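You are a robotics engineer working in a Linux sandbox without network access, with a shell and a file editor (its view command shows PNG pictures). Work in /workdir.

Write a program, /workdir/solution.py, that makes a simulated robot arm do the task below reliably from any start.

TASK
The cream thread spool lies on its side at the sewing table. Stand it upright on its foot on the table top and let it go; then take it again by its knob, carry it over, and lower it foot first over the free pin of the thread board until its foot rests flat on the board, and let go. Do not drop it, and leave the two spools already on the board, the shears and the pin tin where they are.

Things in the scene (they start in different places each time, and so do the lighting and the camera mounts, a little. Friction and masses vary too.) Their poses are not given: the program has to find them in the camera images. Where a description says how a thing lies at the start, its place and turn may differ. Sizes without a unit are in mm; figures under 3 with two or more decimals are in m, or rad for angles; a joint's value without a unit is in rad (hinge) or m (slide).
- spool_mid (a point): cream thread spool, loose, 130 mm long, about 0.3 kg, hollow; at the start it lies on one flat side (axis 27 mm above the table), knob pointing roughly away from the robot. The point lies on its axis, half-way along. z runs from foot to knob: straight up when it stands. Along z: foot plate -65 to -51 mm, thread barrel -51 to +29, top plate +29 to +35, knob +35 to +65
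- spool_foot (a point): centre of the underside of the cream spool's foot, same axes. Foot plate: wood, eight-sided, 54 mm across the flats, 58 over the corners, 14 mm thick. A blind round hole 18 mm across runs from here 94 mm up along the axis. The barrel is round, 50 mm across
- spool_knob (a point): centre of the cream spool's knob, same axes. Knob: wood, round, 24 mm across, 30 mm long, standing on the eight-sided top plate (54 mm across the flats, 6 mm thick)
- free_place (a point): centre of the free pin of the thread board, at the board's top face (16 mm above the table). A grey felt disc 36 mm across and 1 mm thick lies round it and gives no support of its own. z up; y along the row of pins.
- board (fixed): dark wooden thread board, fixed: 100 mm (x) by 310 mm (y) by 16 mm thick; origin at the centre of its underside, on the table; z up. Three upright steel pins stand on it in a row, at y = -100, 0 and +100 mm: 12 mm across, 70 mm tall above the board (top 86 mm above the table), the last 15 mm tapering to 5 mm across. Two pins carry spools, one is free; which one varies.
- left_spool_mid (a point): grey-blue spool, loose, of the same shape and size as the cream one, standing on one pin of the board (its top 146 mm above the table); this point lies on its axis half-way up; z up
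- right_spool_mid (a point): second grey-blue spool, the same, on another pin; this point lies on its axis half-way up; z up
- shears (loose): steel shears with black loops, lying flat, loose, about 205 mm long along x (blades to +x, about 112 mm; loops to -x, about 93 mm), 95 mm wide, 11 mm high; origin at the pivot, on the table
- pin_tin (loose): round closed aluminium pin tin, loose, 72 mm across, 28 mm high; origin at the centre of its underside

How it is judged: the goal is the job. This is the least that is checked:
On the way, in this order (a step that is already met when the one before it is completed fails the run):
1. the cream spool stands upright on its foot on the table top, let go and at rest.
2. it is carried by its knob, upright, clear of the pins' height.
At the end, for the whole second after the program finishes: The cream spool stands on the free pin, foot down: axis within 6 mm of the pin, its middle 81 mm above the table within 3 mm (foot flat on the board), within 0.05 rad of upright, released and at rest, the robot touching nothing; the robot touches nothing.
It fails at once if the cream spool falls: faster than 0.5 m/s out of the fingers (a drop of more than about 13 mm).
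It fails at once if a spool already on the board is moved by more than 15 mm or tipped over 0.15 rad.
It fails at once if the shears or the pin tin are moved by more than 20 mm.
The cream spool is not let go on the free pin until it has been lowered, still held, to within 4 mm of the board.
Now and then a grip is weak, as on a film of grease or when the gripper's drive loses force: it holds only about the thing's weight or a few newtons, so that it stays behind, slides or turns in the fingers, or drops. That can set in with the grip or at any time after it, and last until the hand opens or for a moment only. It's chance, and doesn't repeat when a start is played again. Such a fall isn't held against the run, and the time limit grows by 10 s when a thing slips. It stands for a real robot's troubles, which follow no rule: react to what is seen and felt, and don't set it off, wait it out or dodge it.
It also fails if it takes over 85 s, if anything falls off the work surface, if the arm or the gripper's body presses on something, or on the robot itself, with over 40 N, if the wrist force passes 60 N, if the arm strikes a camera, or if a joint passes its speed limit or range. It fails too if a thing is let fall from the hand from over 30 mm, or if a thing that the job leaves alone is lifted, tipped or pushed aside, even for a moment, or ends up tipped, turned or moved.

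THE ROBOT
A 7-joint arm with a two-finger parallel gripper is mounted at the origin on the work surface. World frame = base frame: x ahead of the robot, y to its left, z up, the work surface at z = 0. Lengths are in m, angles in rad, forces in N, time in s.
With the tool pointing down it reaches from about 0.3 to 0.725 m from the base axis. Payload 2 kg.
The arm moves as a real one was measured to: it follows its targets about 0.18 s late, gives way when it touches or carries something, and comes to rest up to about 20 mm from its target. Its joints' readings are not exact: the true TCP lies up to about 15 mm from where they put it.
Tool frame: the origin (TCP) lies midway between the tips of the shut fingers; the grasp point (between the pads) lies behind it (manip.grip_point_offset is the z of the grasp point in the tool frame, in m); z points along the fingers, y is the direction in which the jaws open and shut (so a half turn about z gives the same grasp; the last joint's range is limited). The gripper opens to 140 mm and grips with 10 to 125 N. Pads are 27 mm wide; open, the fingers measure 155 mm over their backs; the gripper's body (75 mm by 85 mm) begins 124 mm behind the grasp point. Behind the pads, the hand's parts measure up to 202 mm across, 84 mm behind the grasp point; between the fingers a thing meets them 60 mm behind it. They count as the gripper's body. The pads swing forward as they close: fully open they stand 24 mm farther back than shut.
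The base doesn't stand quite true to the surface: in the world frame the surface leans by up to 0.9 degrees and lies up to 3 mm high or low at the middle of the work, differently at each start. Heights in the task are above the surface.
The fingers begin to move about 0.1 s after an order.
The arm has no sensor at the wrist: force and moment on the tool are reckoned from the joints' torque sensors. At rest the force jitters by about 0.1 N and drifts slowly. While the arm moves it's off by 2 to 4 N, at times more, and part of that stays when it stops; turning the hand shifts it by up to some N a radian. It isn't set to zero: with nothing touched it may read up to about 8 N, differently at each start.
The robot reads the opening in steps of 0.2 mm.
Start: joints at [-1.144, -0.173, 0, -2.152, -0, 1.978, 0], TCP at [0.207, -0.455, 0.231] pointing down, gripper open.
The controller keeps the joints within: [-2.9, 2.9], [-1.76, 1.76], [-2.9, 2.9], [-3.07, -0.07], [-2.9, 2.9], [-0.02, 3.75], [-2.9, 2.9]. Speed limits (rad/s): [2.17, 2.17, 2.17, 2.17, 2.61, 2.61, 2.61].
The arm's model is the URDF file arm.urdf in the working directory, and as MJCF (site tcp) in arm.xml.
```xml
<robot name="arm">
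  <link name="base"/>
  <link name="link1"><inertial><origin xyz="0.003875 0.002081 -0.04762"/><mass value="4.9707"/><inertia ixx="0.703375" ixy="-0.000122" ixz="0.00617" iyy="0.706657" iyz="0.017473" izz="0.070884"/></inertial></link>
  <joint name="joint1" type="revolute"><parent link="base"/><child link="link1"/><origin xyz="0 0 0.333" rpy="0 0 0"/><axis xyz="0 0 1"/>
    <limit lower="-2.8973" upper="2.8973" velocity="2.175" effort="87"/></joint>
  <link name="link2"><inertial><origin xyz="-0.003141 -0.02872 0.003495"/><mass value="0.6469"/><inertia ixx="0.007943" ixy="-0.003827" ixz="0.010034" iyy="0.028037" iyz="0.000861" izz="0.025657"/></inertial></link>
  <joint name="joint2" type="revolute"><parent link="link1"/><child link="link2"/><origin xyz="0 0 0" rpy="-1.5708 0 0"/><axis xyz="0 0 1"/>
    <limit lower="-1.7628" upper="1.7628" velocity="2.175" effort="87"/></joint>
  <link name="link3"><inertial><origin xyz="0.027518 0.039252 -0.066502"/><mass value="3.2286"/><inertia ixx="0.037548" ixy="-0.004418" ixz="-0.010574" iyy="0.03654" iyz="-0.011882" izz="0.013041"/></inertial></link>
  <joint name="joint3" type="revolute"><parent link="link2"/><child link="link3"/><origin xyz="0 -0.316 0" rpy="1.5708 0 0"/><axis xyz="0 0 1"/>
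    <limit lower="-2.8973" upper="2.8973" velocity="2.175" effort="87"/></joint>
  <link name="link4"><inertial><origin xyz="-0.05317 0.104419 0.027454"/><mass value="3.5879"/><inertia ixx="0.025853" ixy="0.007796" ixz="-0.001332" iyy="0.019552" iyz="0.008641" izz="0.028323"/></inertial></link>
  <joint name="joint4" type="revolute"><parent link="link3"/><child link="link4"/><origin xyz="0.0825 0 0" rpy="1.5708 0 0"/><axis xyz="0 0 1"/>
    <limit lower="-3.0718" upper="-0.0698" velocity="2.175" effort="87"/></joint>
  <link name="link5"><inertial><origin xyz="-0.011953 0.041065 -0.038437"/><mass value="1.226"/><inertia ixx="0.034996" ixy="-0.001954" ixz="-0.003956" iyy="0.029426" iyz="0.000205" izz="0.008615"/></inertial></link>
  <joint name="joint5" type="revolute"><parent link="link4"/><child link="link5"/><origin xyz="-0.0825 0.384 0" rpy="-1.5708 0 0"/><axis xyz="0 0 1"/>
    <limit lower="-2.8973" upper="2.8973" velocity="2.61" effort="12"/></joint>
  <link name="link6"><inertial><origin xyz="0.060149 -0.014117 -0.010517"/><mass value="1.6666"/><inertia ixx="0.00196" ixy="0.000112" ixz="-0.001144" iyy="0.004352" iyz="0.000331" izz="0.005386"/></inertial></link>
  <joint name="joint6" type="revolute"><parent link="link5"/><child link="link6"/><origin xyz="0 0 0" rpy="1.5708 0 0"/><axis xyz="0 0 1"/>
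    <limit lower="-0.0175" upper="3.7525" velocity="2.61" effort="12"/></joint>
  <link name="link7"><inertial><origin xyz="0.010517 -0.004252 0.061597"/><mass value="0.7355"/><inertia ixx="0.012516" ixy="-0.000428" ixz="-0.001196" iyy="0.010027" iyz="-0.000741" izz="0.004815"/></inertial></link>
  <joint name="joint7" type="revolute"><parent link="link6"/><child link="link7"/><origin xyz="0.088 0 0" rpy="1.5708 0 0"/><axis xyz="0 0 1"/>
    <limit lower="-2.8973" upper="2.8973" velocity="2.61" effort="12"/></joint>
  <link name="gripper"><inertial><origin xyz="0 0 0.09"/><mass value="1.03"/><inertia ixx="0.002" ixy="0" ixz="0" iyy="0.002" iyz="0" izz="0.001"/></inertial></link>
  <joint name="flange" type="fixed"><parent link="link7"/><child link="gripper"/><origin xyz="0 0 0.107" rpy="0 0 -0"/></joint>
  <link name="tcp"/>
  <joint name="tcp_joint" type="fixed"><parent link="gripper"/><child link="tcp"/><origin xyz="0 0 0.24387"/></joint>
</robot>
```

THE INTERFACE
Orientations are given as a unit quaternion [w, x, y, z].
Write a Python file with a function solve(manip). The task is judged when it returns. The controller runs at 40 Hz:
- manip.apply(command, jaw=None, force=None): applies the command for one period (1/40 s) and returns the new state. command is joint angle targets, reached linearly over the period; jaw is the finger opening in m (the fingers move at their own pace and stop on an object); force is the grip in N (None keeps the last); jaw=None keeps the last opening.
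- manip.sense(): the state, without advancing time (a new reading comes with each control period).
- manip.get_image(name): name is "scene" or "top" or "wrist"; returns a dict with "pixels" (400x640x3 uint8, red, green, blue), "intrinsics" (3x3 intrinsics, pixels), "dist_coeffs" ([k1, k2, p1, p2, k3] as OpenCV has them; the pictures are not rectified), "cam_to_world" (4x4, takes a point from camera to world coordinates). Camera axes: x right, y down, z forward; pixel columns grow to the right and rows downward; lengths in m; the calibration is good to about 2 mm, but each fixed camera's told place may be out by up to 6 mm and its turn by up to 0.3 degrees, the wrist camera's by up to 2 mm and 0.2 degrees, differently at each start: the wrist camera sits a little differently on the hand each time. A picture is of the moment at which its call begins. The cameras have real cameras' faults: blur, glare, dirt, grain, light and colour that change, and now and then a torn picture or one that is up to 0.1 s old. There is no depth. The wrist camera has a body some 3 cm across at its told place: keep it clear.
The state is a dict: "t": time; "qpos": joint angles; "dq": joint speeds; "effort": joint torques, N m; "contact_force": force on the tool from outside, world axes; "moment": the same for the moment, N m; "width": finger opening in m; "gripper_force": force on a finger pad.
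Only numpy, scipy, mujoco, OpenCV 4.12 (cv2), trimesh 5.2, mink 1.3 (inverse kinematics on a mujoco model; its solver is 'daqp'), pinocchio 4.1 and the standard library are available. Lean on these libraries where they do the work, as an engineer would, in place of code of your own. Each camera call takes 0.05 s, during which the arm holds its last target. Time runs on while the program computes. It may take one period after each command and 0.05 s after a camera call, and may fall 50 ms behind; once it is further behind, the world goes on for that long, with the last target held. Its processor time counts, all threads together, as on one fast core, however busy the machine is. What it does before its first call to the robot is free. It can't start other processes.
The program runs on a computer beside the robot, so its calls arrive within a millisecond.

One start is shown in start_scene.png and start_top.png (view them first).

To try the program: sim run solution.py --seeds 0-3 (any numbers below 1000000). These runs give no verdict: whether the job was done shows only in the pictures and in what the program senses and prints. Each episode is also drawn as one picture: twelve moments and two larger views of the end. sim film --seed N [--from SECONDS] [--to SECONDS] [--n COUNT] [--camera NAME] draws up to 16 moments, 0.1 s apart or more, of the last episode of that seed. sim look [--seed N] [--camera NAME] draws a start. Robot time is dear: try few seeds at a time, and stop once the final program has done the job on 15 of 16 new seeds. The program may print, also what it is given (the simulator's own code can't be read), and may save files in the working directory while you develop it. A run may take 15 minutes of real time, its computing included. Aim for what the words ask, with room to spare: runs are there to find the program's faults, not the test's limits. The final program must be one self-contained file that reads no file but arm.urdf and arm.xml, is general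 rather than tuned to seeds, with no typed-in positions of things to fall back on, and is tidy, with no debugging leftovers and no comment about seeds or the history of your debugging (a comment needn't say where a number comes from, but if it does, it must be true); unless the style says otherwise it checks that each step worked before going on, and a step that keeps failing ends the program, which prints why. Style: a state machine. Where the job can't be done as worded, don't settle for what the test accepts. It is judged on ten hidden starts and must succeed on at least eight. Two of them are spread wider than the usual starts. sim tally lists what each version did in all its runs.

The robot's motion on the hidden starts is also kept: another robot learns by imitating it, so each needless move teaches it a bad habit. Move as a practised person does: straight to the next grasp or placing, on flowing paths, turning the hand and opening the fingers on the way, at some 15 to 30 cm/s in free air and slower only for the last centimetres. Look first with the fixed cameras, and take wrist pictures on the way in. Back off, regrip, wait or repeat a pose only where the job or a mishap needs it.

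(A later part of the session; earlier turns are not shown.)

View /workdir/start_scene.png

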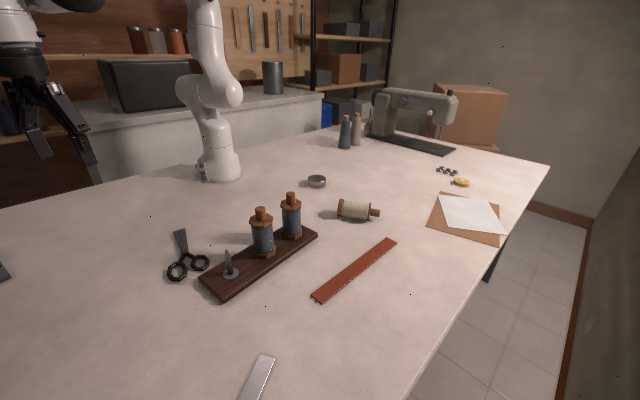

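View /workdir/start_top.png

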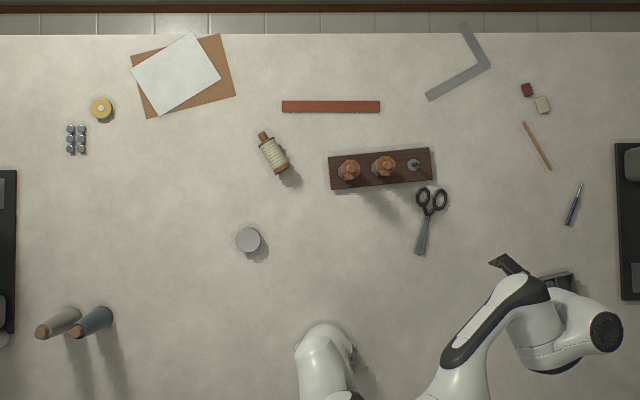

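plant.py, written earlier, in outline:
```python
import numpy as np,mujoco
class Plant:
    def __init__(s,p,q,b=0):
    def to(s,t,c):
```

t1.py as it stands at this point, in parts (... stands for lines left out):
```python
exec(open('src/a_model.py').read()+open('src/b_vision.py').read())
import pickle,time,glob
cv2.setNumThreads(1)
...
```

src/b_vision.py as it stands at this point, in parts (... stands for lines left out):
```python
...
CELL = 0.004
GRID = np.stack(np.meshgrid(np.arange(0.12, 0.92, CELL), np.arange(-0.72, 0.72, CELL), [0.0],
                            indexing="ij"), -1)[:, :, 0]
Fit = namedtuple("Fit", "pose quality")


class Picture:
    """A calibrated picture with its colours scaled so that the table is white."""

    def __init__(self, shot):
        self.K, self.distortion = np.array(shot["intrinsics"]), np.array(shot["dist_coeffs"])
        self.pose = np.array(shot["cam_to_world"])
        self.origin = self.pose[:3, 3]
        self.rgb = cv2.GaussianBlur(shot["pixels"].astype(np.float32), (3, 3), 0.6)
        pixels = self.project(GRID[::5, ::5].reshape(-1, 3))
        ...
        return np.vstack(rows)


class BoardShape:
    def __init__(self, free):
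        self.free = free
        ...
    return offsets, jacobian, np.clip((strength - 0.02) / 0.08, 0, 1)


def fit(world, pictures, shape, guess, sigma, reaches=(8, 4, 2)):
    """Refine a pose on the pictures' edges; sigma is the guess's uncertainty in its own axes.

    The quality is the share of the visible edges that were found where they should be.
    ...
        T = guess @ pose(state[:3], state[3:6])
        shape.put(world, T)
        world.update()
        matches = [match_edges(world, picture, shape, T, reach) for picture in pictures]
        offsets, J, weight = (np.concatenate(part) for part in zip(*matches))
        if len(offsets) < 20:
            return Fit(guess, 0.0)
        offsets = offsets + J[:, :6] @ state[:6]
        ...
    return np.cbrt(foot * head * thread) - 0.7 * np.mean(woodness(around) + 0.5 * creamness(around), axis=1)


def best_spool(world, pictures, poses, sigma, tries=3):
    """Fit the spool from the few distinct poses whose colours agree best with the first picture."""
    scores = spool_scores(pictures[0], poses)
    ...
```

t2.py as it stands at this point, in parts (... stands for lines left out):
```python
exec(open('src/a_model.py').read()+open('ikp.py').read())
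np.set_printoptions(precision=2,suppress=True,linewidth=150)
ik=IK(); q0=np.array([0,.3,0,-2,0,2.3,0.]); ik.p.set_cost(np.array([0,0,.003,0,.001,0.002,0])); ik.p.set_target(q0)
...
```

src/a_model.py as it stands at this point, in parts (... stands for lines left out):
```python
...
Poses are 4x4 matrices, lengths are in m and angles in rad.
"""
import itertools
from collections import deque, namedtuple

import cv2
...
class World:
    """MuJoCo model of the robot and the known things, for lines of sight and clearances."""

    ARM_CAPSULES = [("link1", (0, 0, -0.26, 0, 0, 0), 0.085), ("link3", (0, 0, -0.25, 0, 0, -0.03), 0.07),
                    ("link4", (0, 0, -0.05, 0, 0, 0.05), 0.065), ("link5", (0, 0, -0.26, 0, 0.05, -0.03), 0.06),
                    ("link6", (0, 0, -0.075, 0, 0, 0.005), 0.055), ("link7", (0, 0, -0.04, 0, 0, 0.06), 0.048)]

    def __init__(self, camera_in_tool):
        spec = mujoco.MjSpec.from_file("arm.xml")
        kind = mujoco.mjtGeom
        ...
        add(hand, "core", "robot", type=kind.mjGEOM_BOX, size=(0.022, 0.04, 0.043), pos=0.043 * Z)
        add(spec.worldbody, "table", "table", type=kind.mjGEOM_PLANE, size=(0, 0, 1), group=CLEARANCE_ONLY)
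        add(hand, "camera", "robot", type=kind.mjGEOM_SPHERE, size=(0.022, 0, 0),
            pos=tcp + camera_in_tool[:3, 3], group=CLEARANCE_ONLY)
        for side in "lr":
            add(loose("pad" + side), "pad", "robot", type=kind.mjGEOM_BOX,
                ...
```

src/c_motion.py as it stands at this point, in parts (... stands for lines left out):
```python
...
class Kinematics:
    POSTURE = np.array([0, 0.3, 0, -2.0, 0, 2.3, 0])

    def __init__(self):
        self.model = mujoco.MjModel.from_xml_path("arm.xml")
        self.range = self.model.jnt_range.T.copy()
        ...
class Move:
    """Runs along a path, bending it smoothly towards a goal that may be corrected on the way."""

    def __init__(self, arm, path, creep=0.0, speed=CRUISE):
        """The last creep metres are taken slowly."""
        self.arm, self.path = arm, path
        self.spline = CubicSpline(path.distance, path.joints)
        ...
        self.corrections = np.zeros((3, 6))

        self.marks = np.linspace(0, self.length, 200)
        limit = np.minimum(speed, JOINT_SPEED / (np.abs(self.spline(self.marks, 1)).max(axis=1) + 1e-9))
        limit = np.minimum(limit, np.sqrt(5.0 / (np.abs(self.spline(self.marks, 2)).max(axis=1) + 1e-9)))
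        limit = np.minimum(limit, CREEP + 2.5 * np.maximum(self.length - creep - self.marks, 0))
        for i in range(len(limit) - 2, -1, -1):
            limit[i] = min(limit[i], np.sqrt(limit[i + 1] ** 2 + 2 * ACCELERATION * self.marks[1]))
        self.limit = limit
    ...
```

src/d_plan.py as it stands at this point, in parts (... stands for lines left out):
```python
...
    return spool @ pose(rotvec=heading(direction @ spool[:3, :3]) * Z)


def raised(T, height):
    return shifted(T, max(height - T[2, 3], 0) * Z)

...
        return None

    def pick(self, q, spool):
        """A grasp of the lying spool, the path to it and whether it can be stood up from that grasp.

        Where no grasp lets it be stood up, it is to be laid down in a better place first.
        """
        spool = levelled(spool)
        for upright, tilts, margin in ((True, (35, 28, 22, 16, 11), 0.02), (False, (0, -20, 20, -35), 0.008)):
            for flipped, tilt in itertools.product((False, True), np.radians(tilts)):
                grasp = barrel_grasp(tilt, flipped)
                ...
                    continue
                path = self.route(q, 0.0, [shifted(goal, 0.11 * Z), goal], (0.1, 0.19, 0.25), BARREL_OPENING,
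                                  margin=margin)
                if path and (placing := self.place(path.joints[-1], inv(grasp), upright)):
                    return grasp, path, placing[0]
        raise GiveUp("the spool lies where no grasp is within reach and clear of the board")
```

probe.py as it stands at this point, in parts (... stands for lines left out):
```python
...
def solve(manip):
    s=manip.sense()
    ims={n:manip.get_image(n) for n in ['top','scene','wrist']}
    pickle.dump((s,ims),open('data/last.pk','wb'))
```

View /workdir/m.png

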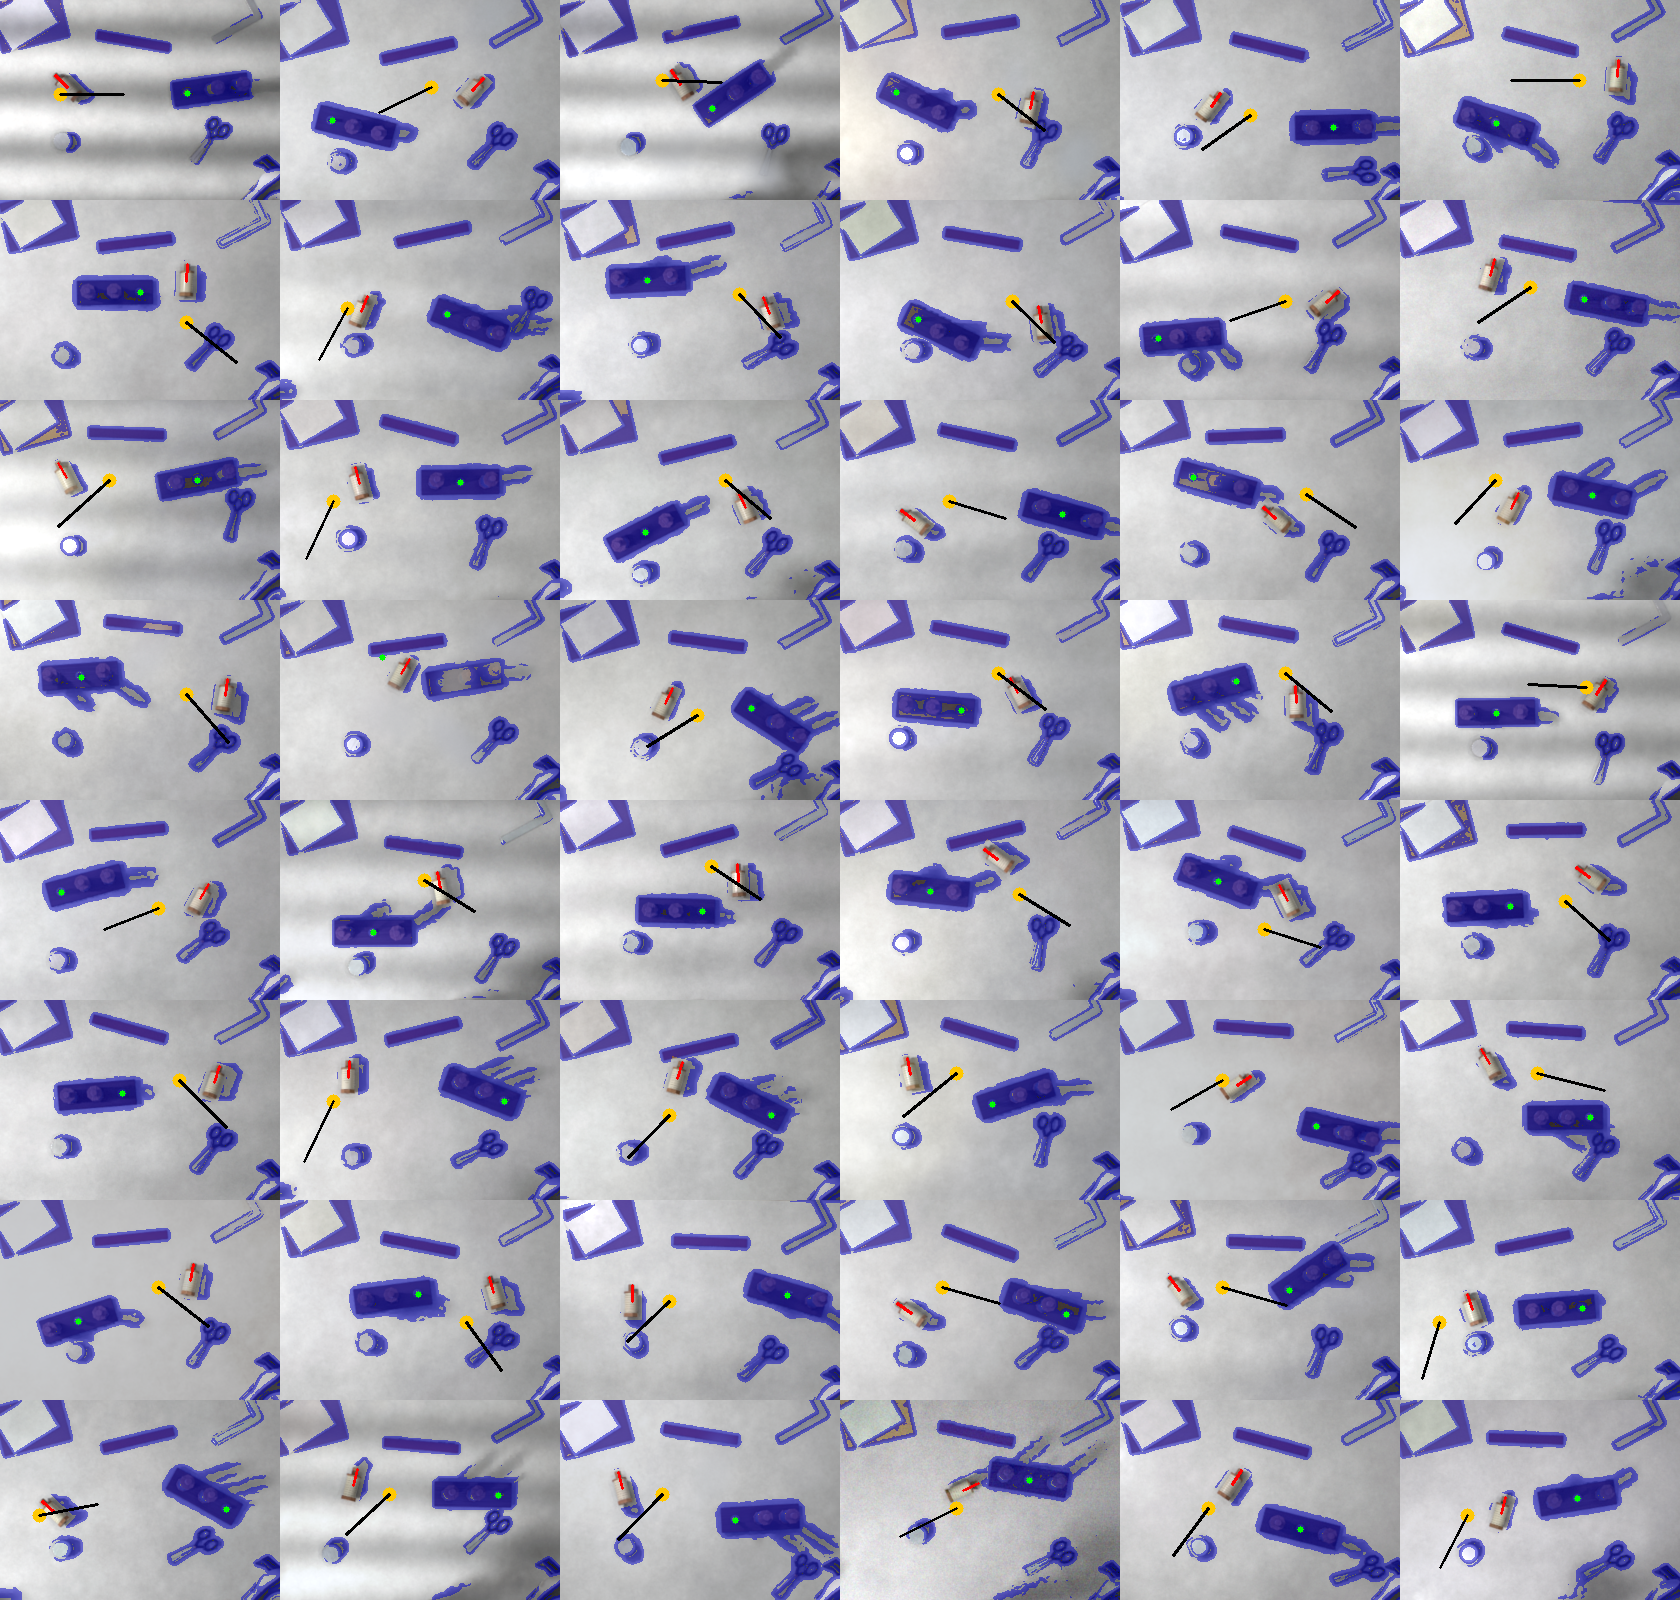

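```bash
cd /workdir; python - <<'E'
s=open('src/b_vision.py').read()
a=s.index("def best_spool")
s=s[:a]+'''def best_spool(world, picture, poses, sigma, tries=3):
    """Fit the spool from the few distinct poses whose colours agree best with the picture."""
    scores = spool_scores(picture, poses)
    best = Fit(poses[0], 0.0)
    for _ in range(tries):
        guess = poses[np.argmax(scores)]
        if scores.max() < 0.1:
            break
        result = fit(world, picture, SPOOL, guess, sigma, (5, 3, 2, 2))
        if result.quality > best.quality and spool_scores(picture, result.pose[None])[0] > 0.1:
            best = result
        scores[(np.linalg.norm(poses[:, :3, 3] - guess[:3, 3], axis=1) < 0.02)
               & (poses[:, :3, 2] @ guess[:3, 2] > 0.95)] = -1
    return best


def find_spool(world, picture, upright, support=0.0):
    """Search for the spool, lying or standing, on a surface of height support."""
    places = GRID[::2, ::2] + (support + (SPOOL_HALF if upright else LYING_HEIGHT)) * Z
    pixels = picture.project(places)
    colours = picture.sample(picture.rgb, pixels)
    wood, cream = woodness(colours), creamness(colours)
    promise = cv2.blur(cream, (3, 3)) * cv2.dilate(wood, np.ones((15, 15))) * picture.contains(pixels)
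    promise *= 1 - cv2.blur(np.maximum(wood, cream), (21, 21))
    places = places.reshape(-1, 3)[np.argsort(-promise.ravel())[:3000 if upright else 250]]
    turns = [standing(0, 0, 0)] if upright else [lying(0, 0, yaw) for yaw in np.radians(range(0, 360, 15))]
    poses = np.tile(turns, (len(places), 1, 1))
    poses[:, :3, 3] = np.repeat(places, len(turns), axis=0)
    return best_spool(world, picture, poses, STANDING_SIGMA if upright else LYING_SIGMA)


def board_guesses(picture, count=2):
    """Poses of the most board-like dark rectangles."""
    shade = cv2.pyrDown(np.log(picture.colour_at(GRID + BOARD_TOP * Z)[..., 2] + 0.1))
    u, v = np.mgrid[-23:24, -23:24] * 2 * CELL
    yaws, scores = np.radians(range(-90, 90, 6)), []
    for yaw in yaws:
        outside = np.maximum(np.abs(u * np.cos(yaw) + v * np.sin(yaw)) - BOARD_HALF[0],
                             np.abs(v * np.cos(yaw) - u * np.sin(yaw)) - BOARD_HALF[1])
        rim, surround = (-0.02 < outside) & (outside < 0), (0 < outside) & (outside < 0.02)
        scores.append(cv2.filter2D(shade, -1, surround / surround.sum() - rim / rim.sum()))
    scores = np.array(scores)
    for _ in range(count):
        k, i, j = np.unravel_index(np.argmax(scores), scores.shape)
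        scores[:, max(i - 12, 0):i + 13, max(j - 12, 0):j + 13] = -1
        yield pose(GRID[2 * i, 2 * j], yaws[k] * Z)


def free_pin(pictures, board):
    """A taken pin shows wood at its foot and at its top plate, the free one at neither."""
    spots = np.vstack([ring(0.013, 12) + BOARD_TOP * Z, ring(0.018, 24) + (BOARD_TOP + 0.1) * Z])
    return int(np.argmin([sum(np.mean(picture.colour_at(transform(board, spots + y * Y)) @ (1, 0, -1))
                              for picture in pictures) for y in PIN_Y]))


def find_board(world, top, scene):
    """The board's fit, averaged over the two fixed cameras, and the index of its free pin."""
    found = []
    for guess in itertools.chain(board_guesses(top), board_guesses(scene)):
        shape = BoardShape(free_pin((top, scene), guess))
        a, b = (fit(world, picture, shape, guess, BOARD_SIGMA * ON_TABLE, (7, 4, 3, 2)) for picture in (top, scene))
        share = b.quality ** 4 / (a.quality ** 4 + b.quality ** 4 + 1e-9)
        found.append(Fit(plus(a.pose, share * minus(b.pose, a.pose)), (a.quality + b.quality) / 2))
        if found[-1].quality > 0.75:
            break
    best = max(found, key=lambda result: result.quality)
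    return best, free_pin((top, scene), best.pose)


def free_room(top, spool):
    """For each cell of GRID, the distance to anything but bare table and the lying spool."""
    colours = cv2.GaussianBlur(top.colour_at(GRID + LYING_HEIGHT * Z), (0, 0), 1.0)
    along_x, along_y = np.gradient(np.log(colours.mean(axis=2) + 0.05))
    along_x -= np.median(along_x, axis=1, keepdims=True)  # flicker bands run along y
    slope = np.hypot(along_x, along_y)
    taken = (slope > max(0.014, 4.5 * np.median(slope))) | (woodness(colours) > 0.5)
    _, label, stats, _ = cv2.connectedComponentsWithStats(taken.astype(np.uint8))
    taken &= stats[label, cv2.CC_STAT_AREA] > 5
    local = transform(inv(spool), GRID + spool[2, 3] * Z)
    taken &= (np.hypot(local[..., 0], local[..., 1]) > 0.044) | (np.abs(local[..., 2]) > 0.082)
    return CELL * cv2.distanceTransform((~taken).astype(np.uint8), cv2.DIST_L2, 5)


class Track:
    """A resting thing's pose, refined from picture to picture. A median drops stale or torn ones."""

    def __init__(self, world, shape, guess, sigma):
        self.world, self.shape, self.guess, self.sigma = world, shape, guess, sigma
        self.sightings = deque(maxlen=3)

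    @property
    def pose(self):
        return plus(self.guess, np.median(self.sightings, axis=0)) if self.sightings else self.guess

    @property
    def steady(self):
        """Whether two recent sightings agree."""
        return any(np.linalg.norm((a - b)[:3] * (1, 1, 0.5)) < 0.003
                   for a, b in itertools.combinations(self.sightings, 2))

    def update(self, picture):
        start = plus(self.guess, minus(self.pose, self.guess) * (1, 1, 1, 0, 0, 1))
        result = fit(self.world, picture, self.shape, start, self.sigma, (5, 3, 2) if self.steady else (13, 7, 4, 2))
        if result.quality > GOOD_FIT:
            self.sightings.append(minus(result.pose, self.guess))
        self.shape.put(self.world, self.pose)


'''
s=s.replace('''Fit = namedtuple("Fit", "pose quality")
''','''Fit = namedtuple("Fit", "pose quality")
GOOD_FIT = 0.62

# Uncertainty of a guessed pose: shifts along and turns about the thing's own axes.
LYING_SIGMA = np.array([0.006, 0.02, 0.02, 0.2, 0.02, 0.02])
STANDING_SIGMA = np.array([0.02, 0.02, 0.006, 0.015, 0.015, 0.2])
HELD_SIGMA = np.array([0.005, 0.002, 0.005, 0.01, 0.06, 0.03])
BOARD_SIGMA = np.array([0.02, 0.02, 0.008, 0.015, 0.015, 0.1])
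ON_TABLE = np.array([1, 1, 0.1, 0.1, 0.1, 1])
''')
s=s.replace("def fit(world, pictures,","def fit(world, picture,").replace("on the pictures' edges","on the picture's edges")
s=s.replace('''        matches = [match_edges(world, picture, shape, T, reach) for picture in pictures]
        offsets, J, weight = (np.concatenate(part) for part in zip(*matches))
''','''        offsets, J, weight = match_edges(world, picture, shape, T, reach)
''')
s=s.replace("class BoardShape:","SPOOL = SpoolShape()\n\n\nclass BoardShape:")
open('src/b_vision.py','w').write(s)
E
cat > src/e_job.py <<'E'
# ---------------------------------------------------------------- the job

PICTURE_INTERVAL = 0.3
MAX_MISHAPS = 3  # in any one state


class Touch:
    """Feels a descending hand meet something: the force rises while the hand falls behind."""

    def __init__(self, arm):
        self.arm, self.history = arm, deque(maxlen=32)

    def felt(self, force):
        arm = self.arm
        self.history.append(np.r_[arm.force[2], arm.deviation[2], arm.trim])
        pushed, behind = (self.history[-1] - np.median(self.history, axis=0))[:2]
        return pushed > force and (behind > 0.0015 or pushed > force + 6)

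    def rest(self):
        """Take the pressure off, leaving the hand where it is."""
        arm = self.arm
        arm.trim = self.history[-min(10, len(self.history))][2:].copy()
        arm.rest_at(arm.q)


class Job:
    """The state machine. Each state is a method that returns the next one; a Mishap leads to recover.

    survey -> take_barrel -> put_down -> take_knob -> thread_on_pin -> release
    """

    def __init__(self, manip):
        self.manip = manip
        self.kinematics = Kinematics()
        self.world = World()
        self.arm = Arm(manip, self.kinematics)
        self.home = self.arm.tool
        self.planner = None
        self.spool = None  # its pose where it was last at rest
        self.held = None  # its pose in the tool frame while it is gripped
        self.grip_width = 0.0
        self.last_picture = -np.inf

    def run(self):
        state, mishaps = self.survey, Counter()
        while state:
            name = state.__name__
            print(f"{self.arm.t:5.1f} s  {name}")
            try:
                state = state()
            except Mishap as mishap:
                print(f"{self.arm.t:5.1f} s  {name} did not work: {mishap}")
                mishaps[name] += 1
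                if mishaps[name] > MAX_MISHAPS:
                    raise GiveUp(f"{name} keeps failing: {mishap}") from None
                state = self.recover if self.planner else self.survey

    # ------------------------------------------------------------ states

    def survey(self):
        """Find the board, the spool and the bare table with the fixed cameras."""
        top, scene = self.look("top"), self.look("scene")
        board, free = find_board(self.world, top, scene)
        if board.quality < GOOD_FIT:
            raise Mishap("the board is not seen")
        self.world.put_board(board.pose, free)
        spool = find_spool(self.world, top, upright=False)
        if spool.quality < 0.8:
            spool = max(spool, find_spool(self.world, scene, upright=False), key=lambda result: result.quality)
        if spool.quality < GOOD_FIT:
            raise Mishap("the cream spool is not seen")
        self.spool = lying(*spool.pose[:2, 3], heading(spool.pose[:3, 2]))
        self.planner = Planner(self.world, self.kinematics, free_room(top, self.spool), board.pose, free)
        return self.take_barrel

    def take_barrel(self):
        """Grip the lying spool's barrel with the hand leaning over the knob."""
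        self.spool = levelled(self.spool)
        grasp, path = self.planner.pick(self.arm.reference, self.spool)
        self.arm.jaw = BARREL_OPENING
        track = Track(self.world, SPOOL, self.spool, LYING_SIGMA)
        self.close_in(path, track, lambda spool: levelled(spool) @ grasp, gate=0.06)
        self.grip(BARREL_WIDTH, track.pose)
        return self.put_down

    def put_down(self):
        """Turn the spool upright on the way to a bare spot, lower it until it touches and let go."""
        q = self.arm.reference
        placing = self.planner.place(q, self.held, upright=True) or self.planner.place(q, self.held, upright=False)
        if not placing:
            raise Mishap("there is no way to put the spool down from this grip")
        target, path = placing
        self.lower_to_table(path)
        self.let_go(WIDE_OPENING)
        return self.take_knob if lean(target) < 0.5 else self.find_again

    def take_knob(self):
        """Swing the open hand up round the standing spool and grip its knob from above."""
        path = self.planner.to_knob(self.arm.reference, self.spool)
        goal, knob = path.poses[-1], KNOB_GRASP[:3, 3]
        track = Track(self.world, SPOOL, righted(self.spool), STANDING_SIGMA)
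        self.close_in(path, track, lambda spool: shifted(goal, transform(spool, knob) - goal[:3, 3]), gate=0.03)
        self.grip(KNOB_WIDTH, facing(track.pose, goal[:3, 0]))
        return self.thread_on_pin

    def thread_on_pin(self):
        """Carry the spool over the free pin, line it up by wrist pictures and lower it to the board."""
        arm, planner = self.arm, self.planner
        path = planner.to_pin(arm.reference, self.held)
        planned = path.poses[-1] @ self.held
        board = Track(self.world, BoardShape(planner.free), planner.board, BOARD_SIGMA)
        tip = OVERRUN + PIN_TOP - BOARD_TOP  # path left when the foot is level with the pin's tip
        move = Move(arm, path, slow=[(0, OVERRUN + 0.004), (tip - 0.008, tip + 0.012)])
        touch, patience, entering = Touch(arm), Patience(arm, 4.0), False
        while True:
            if not entering and (picture := self.glance()):
                self.watch_spool(picture)
                if move.remaining < tip + 0.25:
                    board.update(picture)
            seat = transform(board.pose, np.array([0, PIN_Y[planner.free], BOARD_TOP]))
            target = shifted(planned, seat + (SPOOL_HALF - OVERRUN) * Z - planned[:3, 3])
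            move.correct(minus(target @ inv(self.held), path.poses[-1]))
            miss = transform(arm.tool @ self.held, -SPOOL_HALF * Z) - seat
            if not entering and move.remaining < tip + 0.022:
                entering = board.steady and np.hypot(*miss[:2]) < 0.002
                patience.check("the spool cannot be lined up with the pin")
            # Once it is inside the hole, the pin may guide the hand sideways.
            move.step(0.0 if entering else tip + 0.01, free_axes=2 * (entering and miss[2] < tip - OVERRUN - 0.004))
            self.check_grip()
            if touch.felt(4.0 if miss[2] < 0.008 else 10.0) and move.remaining < tip + 0.03:
                break
            if move.done:
                raise Mishap("the board was not felt")
        touch.rest()
        planner.board = board.pose
        if miss[2] > 0.008:
            raise Mishap(f"the spool stopped {1000 * miss[2]:.0f} mm above the board")
        return self.release

    def release(self):
        """Let go, rise clear and check that the spool stands on the pin."""
        self.let_go(KNOB_OPENING)
        track = Track(self.world, SPOOL, righted(self.spool), STANDING_SIGMA)
        move = Move(self.arm, self.planner.rise(self.arm.reference, 0.06))
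        for _ in range(60):
            if move.done and track.steady:
                break
            if not track.steady and (picture := self.glance()):
                track.update(picture)
            move.step()
        off = transform(inv(self.planner.board), track.pose[:3, 3]) - (0, PIN_Y[self.planner.free], 0)
        if not track.steady or np.hypot(*off[:2]) > 0.008 or abs(off[2] - BOARD_TOP - SPOOL_HALF) > 0.012:
            raise Mishap("the spool is not seen standing on the pin")
        print(f"{self.arm.t:5.1f} s  done: the spool stands on the pin, {1000 * np.hypot(*off[:2]):.1f} mm off its axis")
        return None

    def recover(self):
        raise GiveUp("todo")

    # ------------------------------------------------------------ senses

    def look(self, camera):
        state = self.manip.sense()
        picture = Picture(self.manip.get_image(camera))
        self.world.put_robot(state["qpos"], state["width"])
        self.picture_tool = self.kinematics.tool(np.array(state["qpos"]))
        return picture

    def glance(self):
        """A wrist picture, if it is time for another."""
        if self.arm.t - self.last_picture < PICTURE_INTERVAL:
            return None
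        self.last_picture = self.arm.t
        return self.look("wrist")

    def check_force(self):
        if np.linalg.norm(self.arm.force - self.arm.idle_force) > 25:
            self.arm.rest_at(self.arm.q)
            raise Mishap("the hand met something")

    def check_grip(self):
        if self.arm.width < self.grip_width - 0.006:
            raise Mishap("the spool slipped out of the fingers")
        self.check_force()

    def watch_spool(self, picture):
        """Keep track of how the spool sits in the fingers."""
        tool = self.picture_tool
        result = fit(self.world, picture, SPOOL, tool @ self.held, HELD_SIGMA, (5, 3, 2))
        if result.quality > GOOD_FIT:
            self.held = plus(self.held, 0.5 * minus(inv(tool) @ result.pose, self.held))

    # ------------------------------------------------------------ actions

    def close_in(self, path, track, aim, gate):
        """Run the path to aim(spool pose). Its last gate metres wait until the spool is seen at rest."""
        arm = self.arm
        move, patience = Move(arm, path, slow=[(0, 0)]), Patience(arm, 4.0)
        while True:
            if move.remaining < 0.3 and (move.remaining > 0.008 or not track.steady) and (picture := self.glance()):
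                track.update(picture)
            goal = aim(track.pose)
            move.correct(minus(goal, path.poses[-1]))
            move.step(0.0 if track.steady else gate)
            self.check_force()
            if move.remaining < gate + 0.002:
                patience.check("the hand does not reach the spool" if track.steady else "the spool is not seen there")
            if move.done and np.linalg.norm(minus(goal, arm.tool)[:3]) < 0.003:
                return

    def grip(self, width, spool):
        self.arm.set_jaw(0.0)
        if not -0.005 < self.arm.width - width < 0.009:
            raise Mishap(f"the fingers closed to {1000 * self.arm.width:.0f} mm, not {1000 * width:.0f} mm")
        self.spool, self.grip_width = spool, width
        self.held = inv(self.arm.tool) @ spool

    def lower_to_table(self, path):
        """Run the path, which ends OVERRUN too low, until the spool is felt to touch."""
        move, touch = Move(self.arm, path, slow=[(0, OVERRUN + 0.008)]), Touch(self.arm)
        while not (touch.felt(4.0) and move.remaining < OVERRUN + 0.03):
            if move.done:
                raise Mishap("the table was not felt")
            if move.remaining > OVERRUN + 0.015 and (picture := self.glance()):
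                self.watch_spool(picture)
            move.step()
            self.check_grip()
        touch.rest()

    def let_go(self, opening):
        self.spool, self.held = self.arm.tool @ self.held, None
        self.arm.set_jaw(opening)


class Patience:
    """Allows a number of seconds from its first check on."""

    def __init__(self, arm, seconds):
        self.arm, self.seconds, self.since = arm, seconds, np.inf

    def check(self, complaint):
        self.since = min(self.since, self.arm.t)
        if self.arm.t - self.since > self.seconds:
            raise Mishap(complaint)


def solve(manip):
    cv2.setNumThreads(1)
    try:
        Job(manip).run()
    except GiveUp as reason:
        print(f"Giving up: {reason}")
E
python - <<'E'
s=open('src/a_model.py').read()
s=s.replace("import deque","import Counter, deque").replace("def __init__(self, camera_in_tool)","def __init__(self)").replace("camera_in_tool[:3, 3]","self.CAMERA_IN_TOOL")
s=s.replace("    ARM_CAPSULES =","    CAMERA_IN_TOOL = (-0.066, 0.009, -0.2235)\n    ARM_CAPSULES =",1)
open('src/a_model.py','w').write(s)
s=open('src/c_motion.py').read()
s=s.replace('''creep=0.0, speed=CRUISE):
        """The last creep metres are taken slowly."""''','''slow=()):
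        """slow lists the stretches, as distances from the end, that are taken at a creep."""''').replace("np.minimum(speed, JOINT","np.minimum(CRUISE, JOINT")
s=s.replace('''        limit = np.minimum(limit, CREEP + 2.5 * np.maximum(self.length - creep - self.marks, 0))
''','''        left = self.length - self.marks
        for stretch in slow:
            limit = np.minimum(limit, CREEP + 3.0 * np.abs(left - np.clip(left, *stretch)))
''')
open('src/c_motion.py','w').write(s)
s=open('src/d_plan.py').read()
s=s.replace("        spool = levelled(spool)\n","").replace("""if path and (placing := self.place(path.joints[-1], inv(grasp), upright)):
                    return grasp, path, placing[0]""","""if path and self.place(path.joints[-1], inv(grasp), upright):
                    return grasp, path""").replace("A grasp of the lying spool, the path to it and whether it can be stood up from that grasp.","A grasp from which the lying spool can be stood up, and the path to it.").replace("Where no grasp lets it be stood up, it is to be laid down in a better place first.","Failing that, one from which it can be laid down in a better place.")
s=s.replace("def raised(",'''def righted(spool):
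    """The nearly upright spool's frame, made quite upright."""
    return pose(spool[:3, 3], heading(spool[:3, 0]) * Z)


def raised(''')
s=s.rstrip()+'''

    def to_knob(self, q, spool):
        """Path to the standing spool's knob, with the hand turned as little as need be."""
        start = self.kinematics.tool(q)
        knob = transform(spool, KNOB_GRASP[:3, 3])
        straddling = np.linalg.norm(start[:3, 3] - spool[:3, 3]) < SPOOL_HALF
        for yaw in (heading(start[:3, 1]) + np.pi / 2, heading(knob)):
            goal = pose(knob, yaw * Z) @ pose(rotvec=np.pi * X)
            if straddling:
                path = self.path(q, [goal], WIDE_OPENING, margin=0.008)
            else:
                path = self.route(q, 0.0, [shifted(goal, 0.07 * Z), goal], (0.18, 0.22), WIDE_OPENING, margin=0.008)
            if path:
                return path
            straddling = False
        raise GiveUp("the standing spool's knob is out of reach")

    def to_pin(self, q, held):
        """Path that carries the upright spool above the pins' height and down the free pin.

        It arrives with the jaws along the row, where the wrist camera sees both ends of the board.
        """
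        pin = transform(self.board, PIN_Y[self.free] * Y)
        goal = shifted(standing(*pin[:2], heading(self.board[:3, 0])), (pin[2] + BOARD_TOP) * Z) @ inv(held)
        hang = goal[2, 3] - BOARD_TOP - pin[2]
        start = self.kinematics.tool(q)
        end = shifted(goal, -OVERRUN * Z)
        low, high = PIN_TOP + 0.04 + hang, NEIGHBOUR_TOP + 0.045 + hang
        front = shifted(raised(goal, low), -0.11 * self.board[:3, 0])
        for waypoints in ([raised(start, low), raised(goal, low)], [raised(start, low), raised(goal, high)],
                          [raised(start, high), raised(goal, high)], [raised(start, low), front, raised(goal, low)],
                          [raised(start, high), raised(front, high), raised(goal, low)]):
            above = raised(goal, 2 * (PIN_TOP + 0.015 + hang) - waypoints[-1][2, 3])
            if path := self.path(q, waypoints + [above, end], KNOB_WIDTH, held, 0.02, OVERRUN + PIN_TOP + 0.02):
                return path
        raise GiveUp("the free pin is out of reach")

    def rise(self, q, height):
        """Path straight up, drawing in towards the base only if the reach demands it."""
        start = self.kinematics.tool(q)
        for inwards in (0.0, 0.3, 1.0):
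            if path := self.path(q, [shifted(start, height * (Z - inwards * unit(start[:3, 3] * (1, 1, 0))))]):
                return path
        raise GiveUp("the hand cannot rise from here")


'''
open('src/d_plan.py','w').write(s)
E
cat > devtail.py <<'E'

import pickle as _pk, traceback as _tb
_solve=solve; _fit=fit; _L=dict(steps=[],ims=[],fits=[]); _step=Arm.step
def fit(world,picture,shape,guess,sigma,reaches=(8,4,2)):
    r=_fit(world,picture,shape,guess,sigma,reaches)
    _L['fits'].append(dict(im=picture.idx,free=getattr(shape,'free',None),guess=guess,sigma=np.array(sigma),reaches=reaches,pose=r.pose,q=r.quality,mp=world.data.mocap_pos.copy(),mq=world.data.mocap_quat.copy(),qpos=world.data.qpos.copy())); return r
_pi=Picture.__init__
def _pinit(s,shot,*a): _pi(s,shot,*a); s.idx=len(_L['ims'])-1
Picture.__init__=_pinit
def _st(s,*a,**k): _step(s,*a,**k); _L['steps'][-1]+=[s.reference.copy(),s.expected.copy(),s.trim.copy()]
Arm.step=_st
class _M:
    def __init__(s,m): s.m=m; s.sense=m.sense
    def apply(s,c,jaw=None,force=None):
        r=s.m.apply(c,jaw=jaw,force=force); _L['steps'].append([np.array(c),r]); return r
    def get_image(s,n):
        st=s.m.sense(); r=s.m.get_image(n); _L['ims'].append((n,st,r)); return r
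def solve(manip):
    try: _solve(_M(manip))
    except Exception: print(_tb.format_exc())
    finally: _pk.dump(_L,open('data/last.pk','wb'))
E
cat > go.sh <<'E'
cat src/*.py > solution.py; cat solution.py devtail.py > dev.py
for s in "$@"; do sim run dev.py --seeds $s | grep -v '^1 run'; mv data/last.pk data/run_$s.pk; done
E
cat > an.py <<'E'
import sys,pickle
from solution import *
np.set_printoptions(precision=1,suppress=True,linewidth=190)
k=Kinematics(); w=World()
def load(s): return pickle.load(open(f'data/run_{s}.pk','rb'))
def restore(f): w.data.mocap_pos[:]=f['mp'];w.data.mocap_quat[:]=f['mq'];w.data.qpos[:]=f['qpos']
def shape(f): return SPOOL if f['free'] is None else BoardShape(f['free'])
if __name__=='__main__':
  L=load(sys.argv[1]); mode=sys.argv[2]; a,b=map(float,sys.argv[3:5]); n=int(sys.argv[5]) if len(sys.argv)>5 else 1
  if mode=='m':
    for c,s,ref,ex,tr in [x for x in L['steps'] if a<=x[1]['t']<=b][::n]:
        T=k.tool(s['qpos']); e=minus(T,k.tool(ex)); print('%.2f'%s['t'],T[:3,3]*1e3,'v%.0f'%(1e3*np.linalg.norm(k.jacobian(s['qpos'])[:3]@s['dq'])),e[:3]*1e3,'%.1f°'%np.degrees(np.linalg.norm(e[3:])),s['contact_force'],'%.1f %.0f'%(s['width']*1e3,s['gripper_force']))
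  else:
    out={}
    for f in L['fits']:
        nm,s,im=L['ims'][f['im']]
        if not a<=s['t']<=b: continue
        H=inv(k.tool(s['qpos']))@f['pose']
        if mode=='f': print('%.2f'%s['t'],nm,f['free'],'q%.2f'%f['q'],(f['pose'][:3,3] if f['free'] is None else transform(f['pose'],PIN_Y[f['free']]*Y))*1e3,f['pose'][:3,2]*57.3,*(('| hand',H[:3,3]*1e3,H[:3,2]*57.3) if f['free'] is None else ()))
        else:
            o=out.setdefault(f['im'],cv2.resize(im['pixels'][...,::-1],None,fx=2,fy=2)); p=Picture(im); restore(f); sh=shape(f); T=f['pose']; sh.put(w,T); w.update()
            P=transform(T,sh.edges(transform(inv(T),p.origin))[:,:3]); g,d=w.cast(p.origin,P-p.origin)
            for u in p.project(P[d>np.linalg.norm(P-p.origin,axis=1)-.001]): cv2.circle(o,tuple(int(x) for x in (u+.5)*2),0,(255,255,0),-1)
            cv2.putText(o,'%.2f'%s['t'],(410,220),0,.7,(0,0,255),2)
    if out:
        o=[x[190:590,400:880] for x in out.values()][::n]; o+=[o[0]*0]*(-len(o)%4)
        cv2.imwrite('m.png',np.vstack([np.hstack(o[i:i+4]) for i in range(0,len(o),4)]))
E
bash go.sh
cat > t5.py <<'E'
from an import *
from plant import Plant
p=np.load('plant.npy')
class M:
    def __init__(s): s.p=Plant(p[:26],np.array([-1.144,-.173,0,-2.152,0,1.978,0]),p[26:]); s.t=0
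    def sense(s): return dict(t=s.t,qpos=s.p.d.qpos.copy(),contact_force=np.zeros(3),width=.1)
    def apply(s,c,**k): s.t+=DT; s.p.to(s.t,c); return s.sense()
    def pic(s): s.t+=.05; s.p.to(s.t,s.p.cs[-1])
m=M(); arm=Arm(m,k); P=Planner(w,k,np.ones(GRID.shape[:2]),pose((.5,.3,0)),0)
g,path=P.pick(arm.q,lying(.57,-.2,.2)); mv=Move(arm,path,[(0,0)])
for i in range(200):
    if i%10==9 and .01<mv.remaining<.3: m.pic()
    if i==150: mv.correct(np.array([.002,-.002,0,0,0,0]))
    mv.step()
    if i%6==0: print('%.2f %.3f'%(m.t,mv.remaining),arm.deviation*1e3,minus(arm.tool,path.poses[-1])*1e3,'v%.0f'%(1e3*np.linalg.norm(k.jacobian(arm.q)[:3]@m.p.d.qvel)))
E
python t5.py
```

```text
0.03 0.589 [ 0.  0. -0.] [ -347.3  -251.7   216.1  -298.7  -585.1 -1299.5] v3
0.17 0.577 [-1.3 -0.8 -0.9] [ -346.   -250.7   214.5  -296.3  -582.3 -1296.9] v51
0.33 0.550 [-1.2 -0.2 -3.4] [ -333.3  -240.9   208.1  -283.8  -563.3 -1255.7] v176
0.48 0.510 [ 0.8  3.8 -3.5] [ -308.2  -220.2   200.8  -265.4  -521.6 -1162.4] v261
0.63 0.474 [ 5.7  7.4 -0.3] [ -276.5  -197.1   195.3  -246.7  -476.6 -1047.5] v244
0.78 0.448 [ 8.3  7.5 -0.6] [-254.3 -182.7  188.5 -233.  -440.1 -966.6] v112
0.93 0.422 [-0.7 -0.5 -1.9] [-247.  -179.   181.5 -213.9 -412.6 -920.1] v56
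1.08 0.392 [-8.9 -7.4 -0.3] [-236.8 -172.6  176.6 -190.5 -386.9 -867.9] v146
1.22 0.352 [-5.4 -3.6  2.7] [-211.2 -152.7  171.3 -173.2 -353.5 -783.3] v287
1.37 0.312 [3.2 7.2 3.5] [-176.1 -122.6  161.8 -159.3 -307.8 -665.9] v308
1.57 0.258 [ 3.4  9.1 -1.2] [-141.5  -95.7  142.4 -133.  -241.3 -527.7] v177
1.72 0.217 [-5.1 -2.7 -2.5] [-124.5  -89.   129.3 -102.3 -198.5 -449.6] v165
1.92 0.163 [-3.1 -4.6  0.3] [ -90.   -67.2  115.2  -69.5 -147.9 -332.7] v244
2.07 0.123 [-1.5  2.2  3.6] [ -61.4  -41.   101.9  -51.3 -104.7 -224.3] v285
2.27 0.071 [-0.8  8.7  0.1] [-29.9 -11.9  74.1 -32.4 -44.2 -96.7] v224
2.47 0.033 [-1.9  1.3 -4.7] [ -7.8  -2.8  39.6  -6.9  -0.4 -13.9] v198
2.62 0.017 [ -2.3  -3.9 -10.5] [-2.6 -3.8 14.1 -0.2 15.8  3.7] v145
2.82 0.004 [ 0.4 -6.2 -8.6] [ 0.2 -6.1 -0.1 -2.1 10.3  6.9] v26
2.97 0.000 [ 3.5 -4.8  1.8] [ 3.3 -4.8  3.  -0.8 -2.4  3.3] v30
3.12 0.000 [ 2.7 -2.9  5.4] [ 2.6 -2.8  5.2  0.5 -5.5  0. ] v19
3.27 0.000 [ 0.8 -0.9  2.9] [ 0.7 -0.9  2.9  1.7 -2.8 -1. ] v32
3.42 0.000 [-1.  -0.3 -0. ] [-1.1 -0.2 -0.   2.3  0.6 -1.3] v10
3.57 0.000 [-1.1 -0.2 -0.2] [-1.3 -0.2 -0.2  2.2  0.9 -1.5] v0
3.72 0.000 [-1.1 -0.2 -0.2] [-1.3 -0.2 -0.2  2.1  0.9 -1.6] v0
3.87 0.000 [-1.1 -0.3 -0.2] [-1.2 -0.2 -0.2  2.1  0.7 -1.6] v2
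4.02 0.000 [-0.5 -0.2 -0.1] [-0.6 -0.1 -0.1  1.8 -0.4 -1.3] v5
4.17 0.000 [ 0.1  0.5 -0.3] [ 0.3  0.1 -0.3  1.4 -1.8 -0.6] v12
4.32 0.000 [ 0.4  1.2 -0.7] [ 1.4  0.  -0.7  0.9 -2.4 -0.9] v4
4.47 0.000 [ 0.2  1.4 -0.9] [ 1.7 -0.2 -0.9  0.4 -1.1 -1.9] v4
4.62 0.000 [ 0.2  0.9 -0.8] [ 2.  -0.9 -0.8 -0.7 -0.7 -2.9] v4
4.78 0.000 [ 0.4  0.7 -0.4] [ 2.2 -1.2 -0.4 -1.1 -0.9 -2.7] v3
4.93 0.000 [ 0.4  0.5 -0.3] [ 2.2 -1.4 -0.3 -0.7 -0.7 -1.3] v1
5.08 0.000 [ 0.3  0.4 -0.2] [ 2.2 -1.6 -0.2 -0.5 -0.6 -0.4] v1
5.23 0.000 [ 0.3  0.3 -0.2] [ 2.2 -1.6 -0.2 -0.4 -0.5  0. ] v1
```

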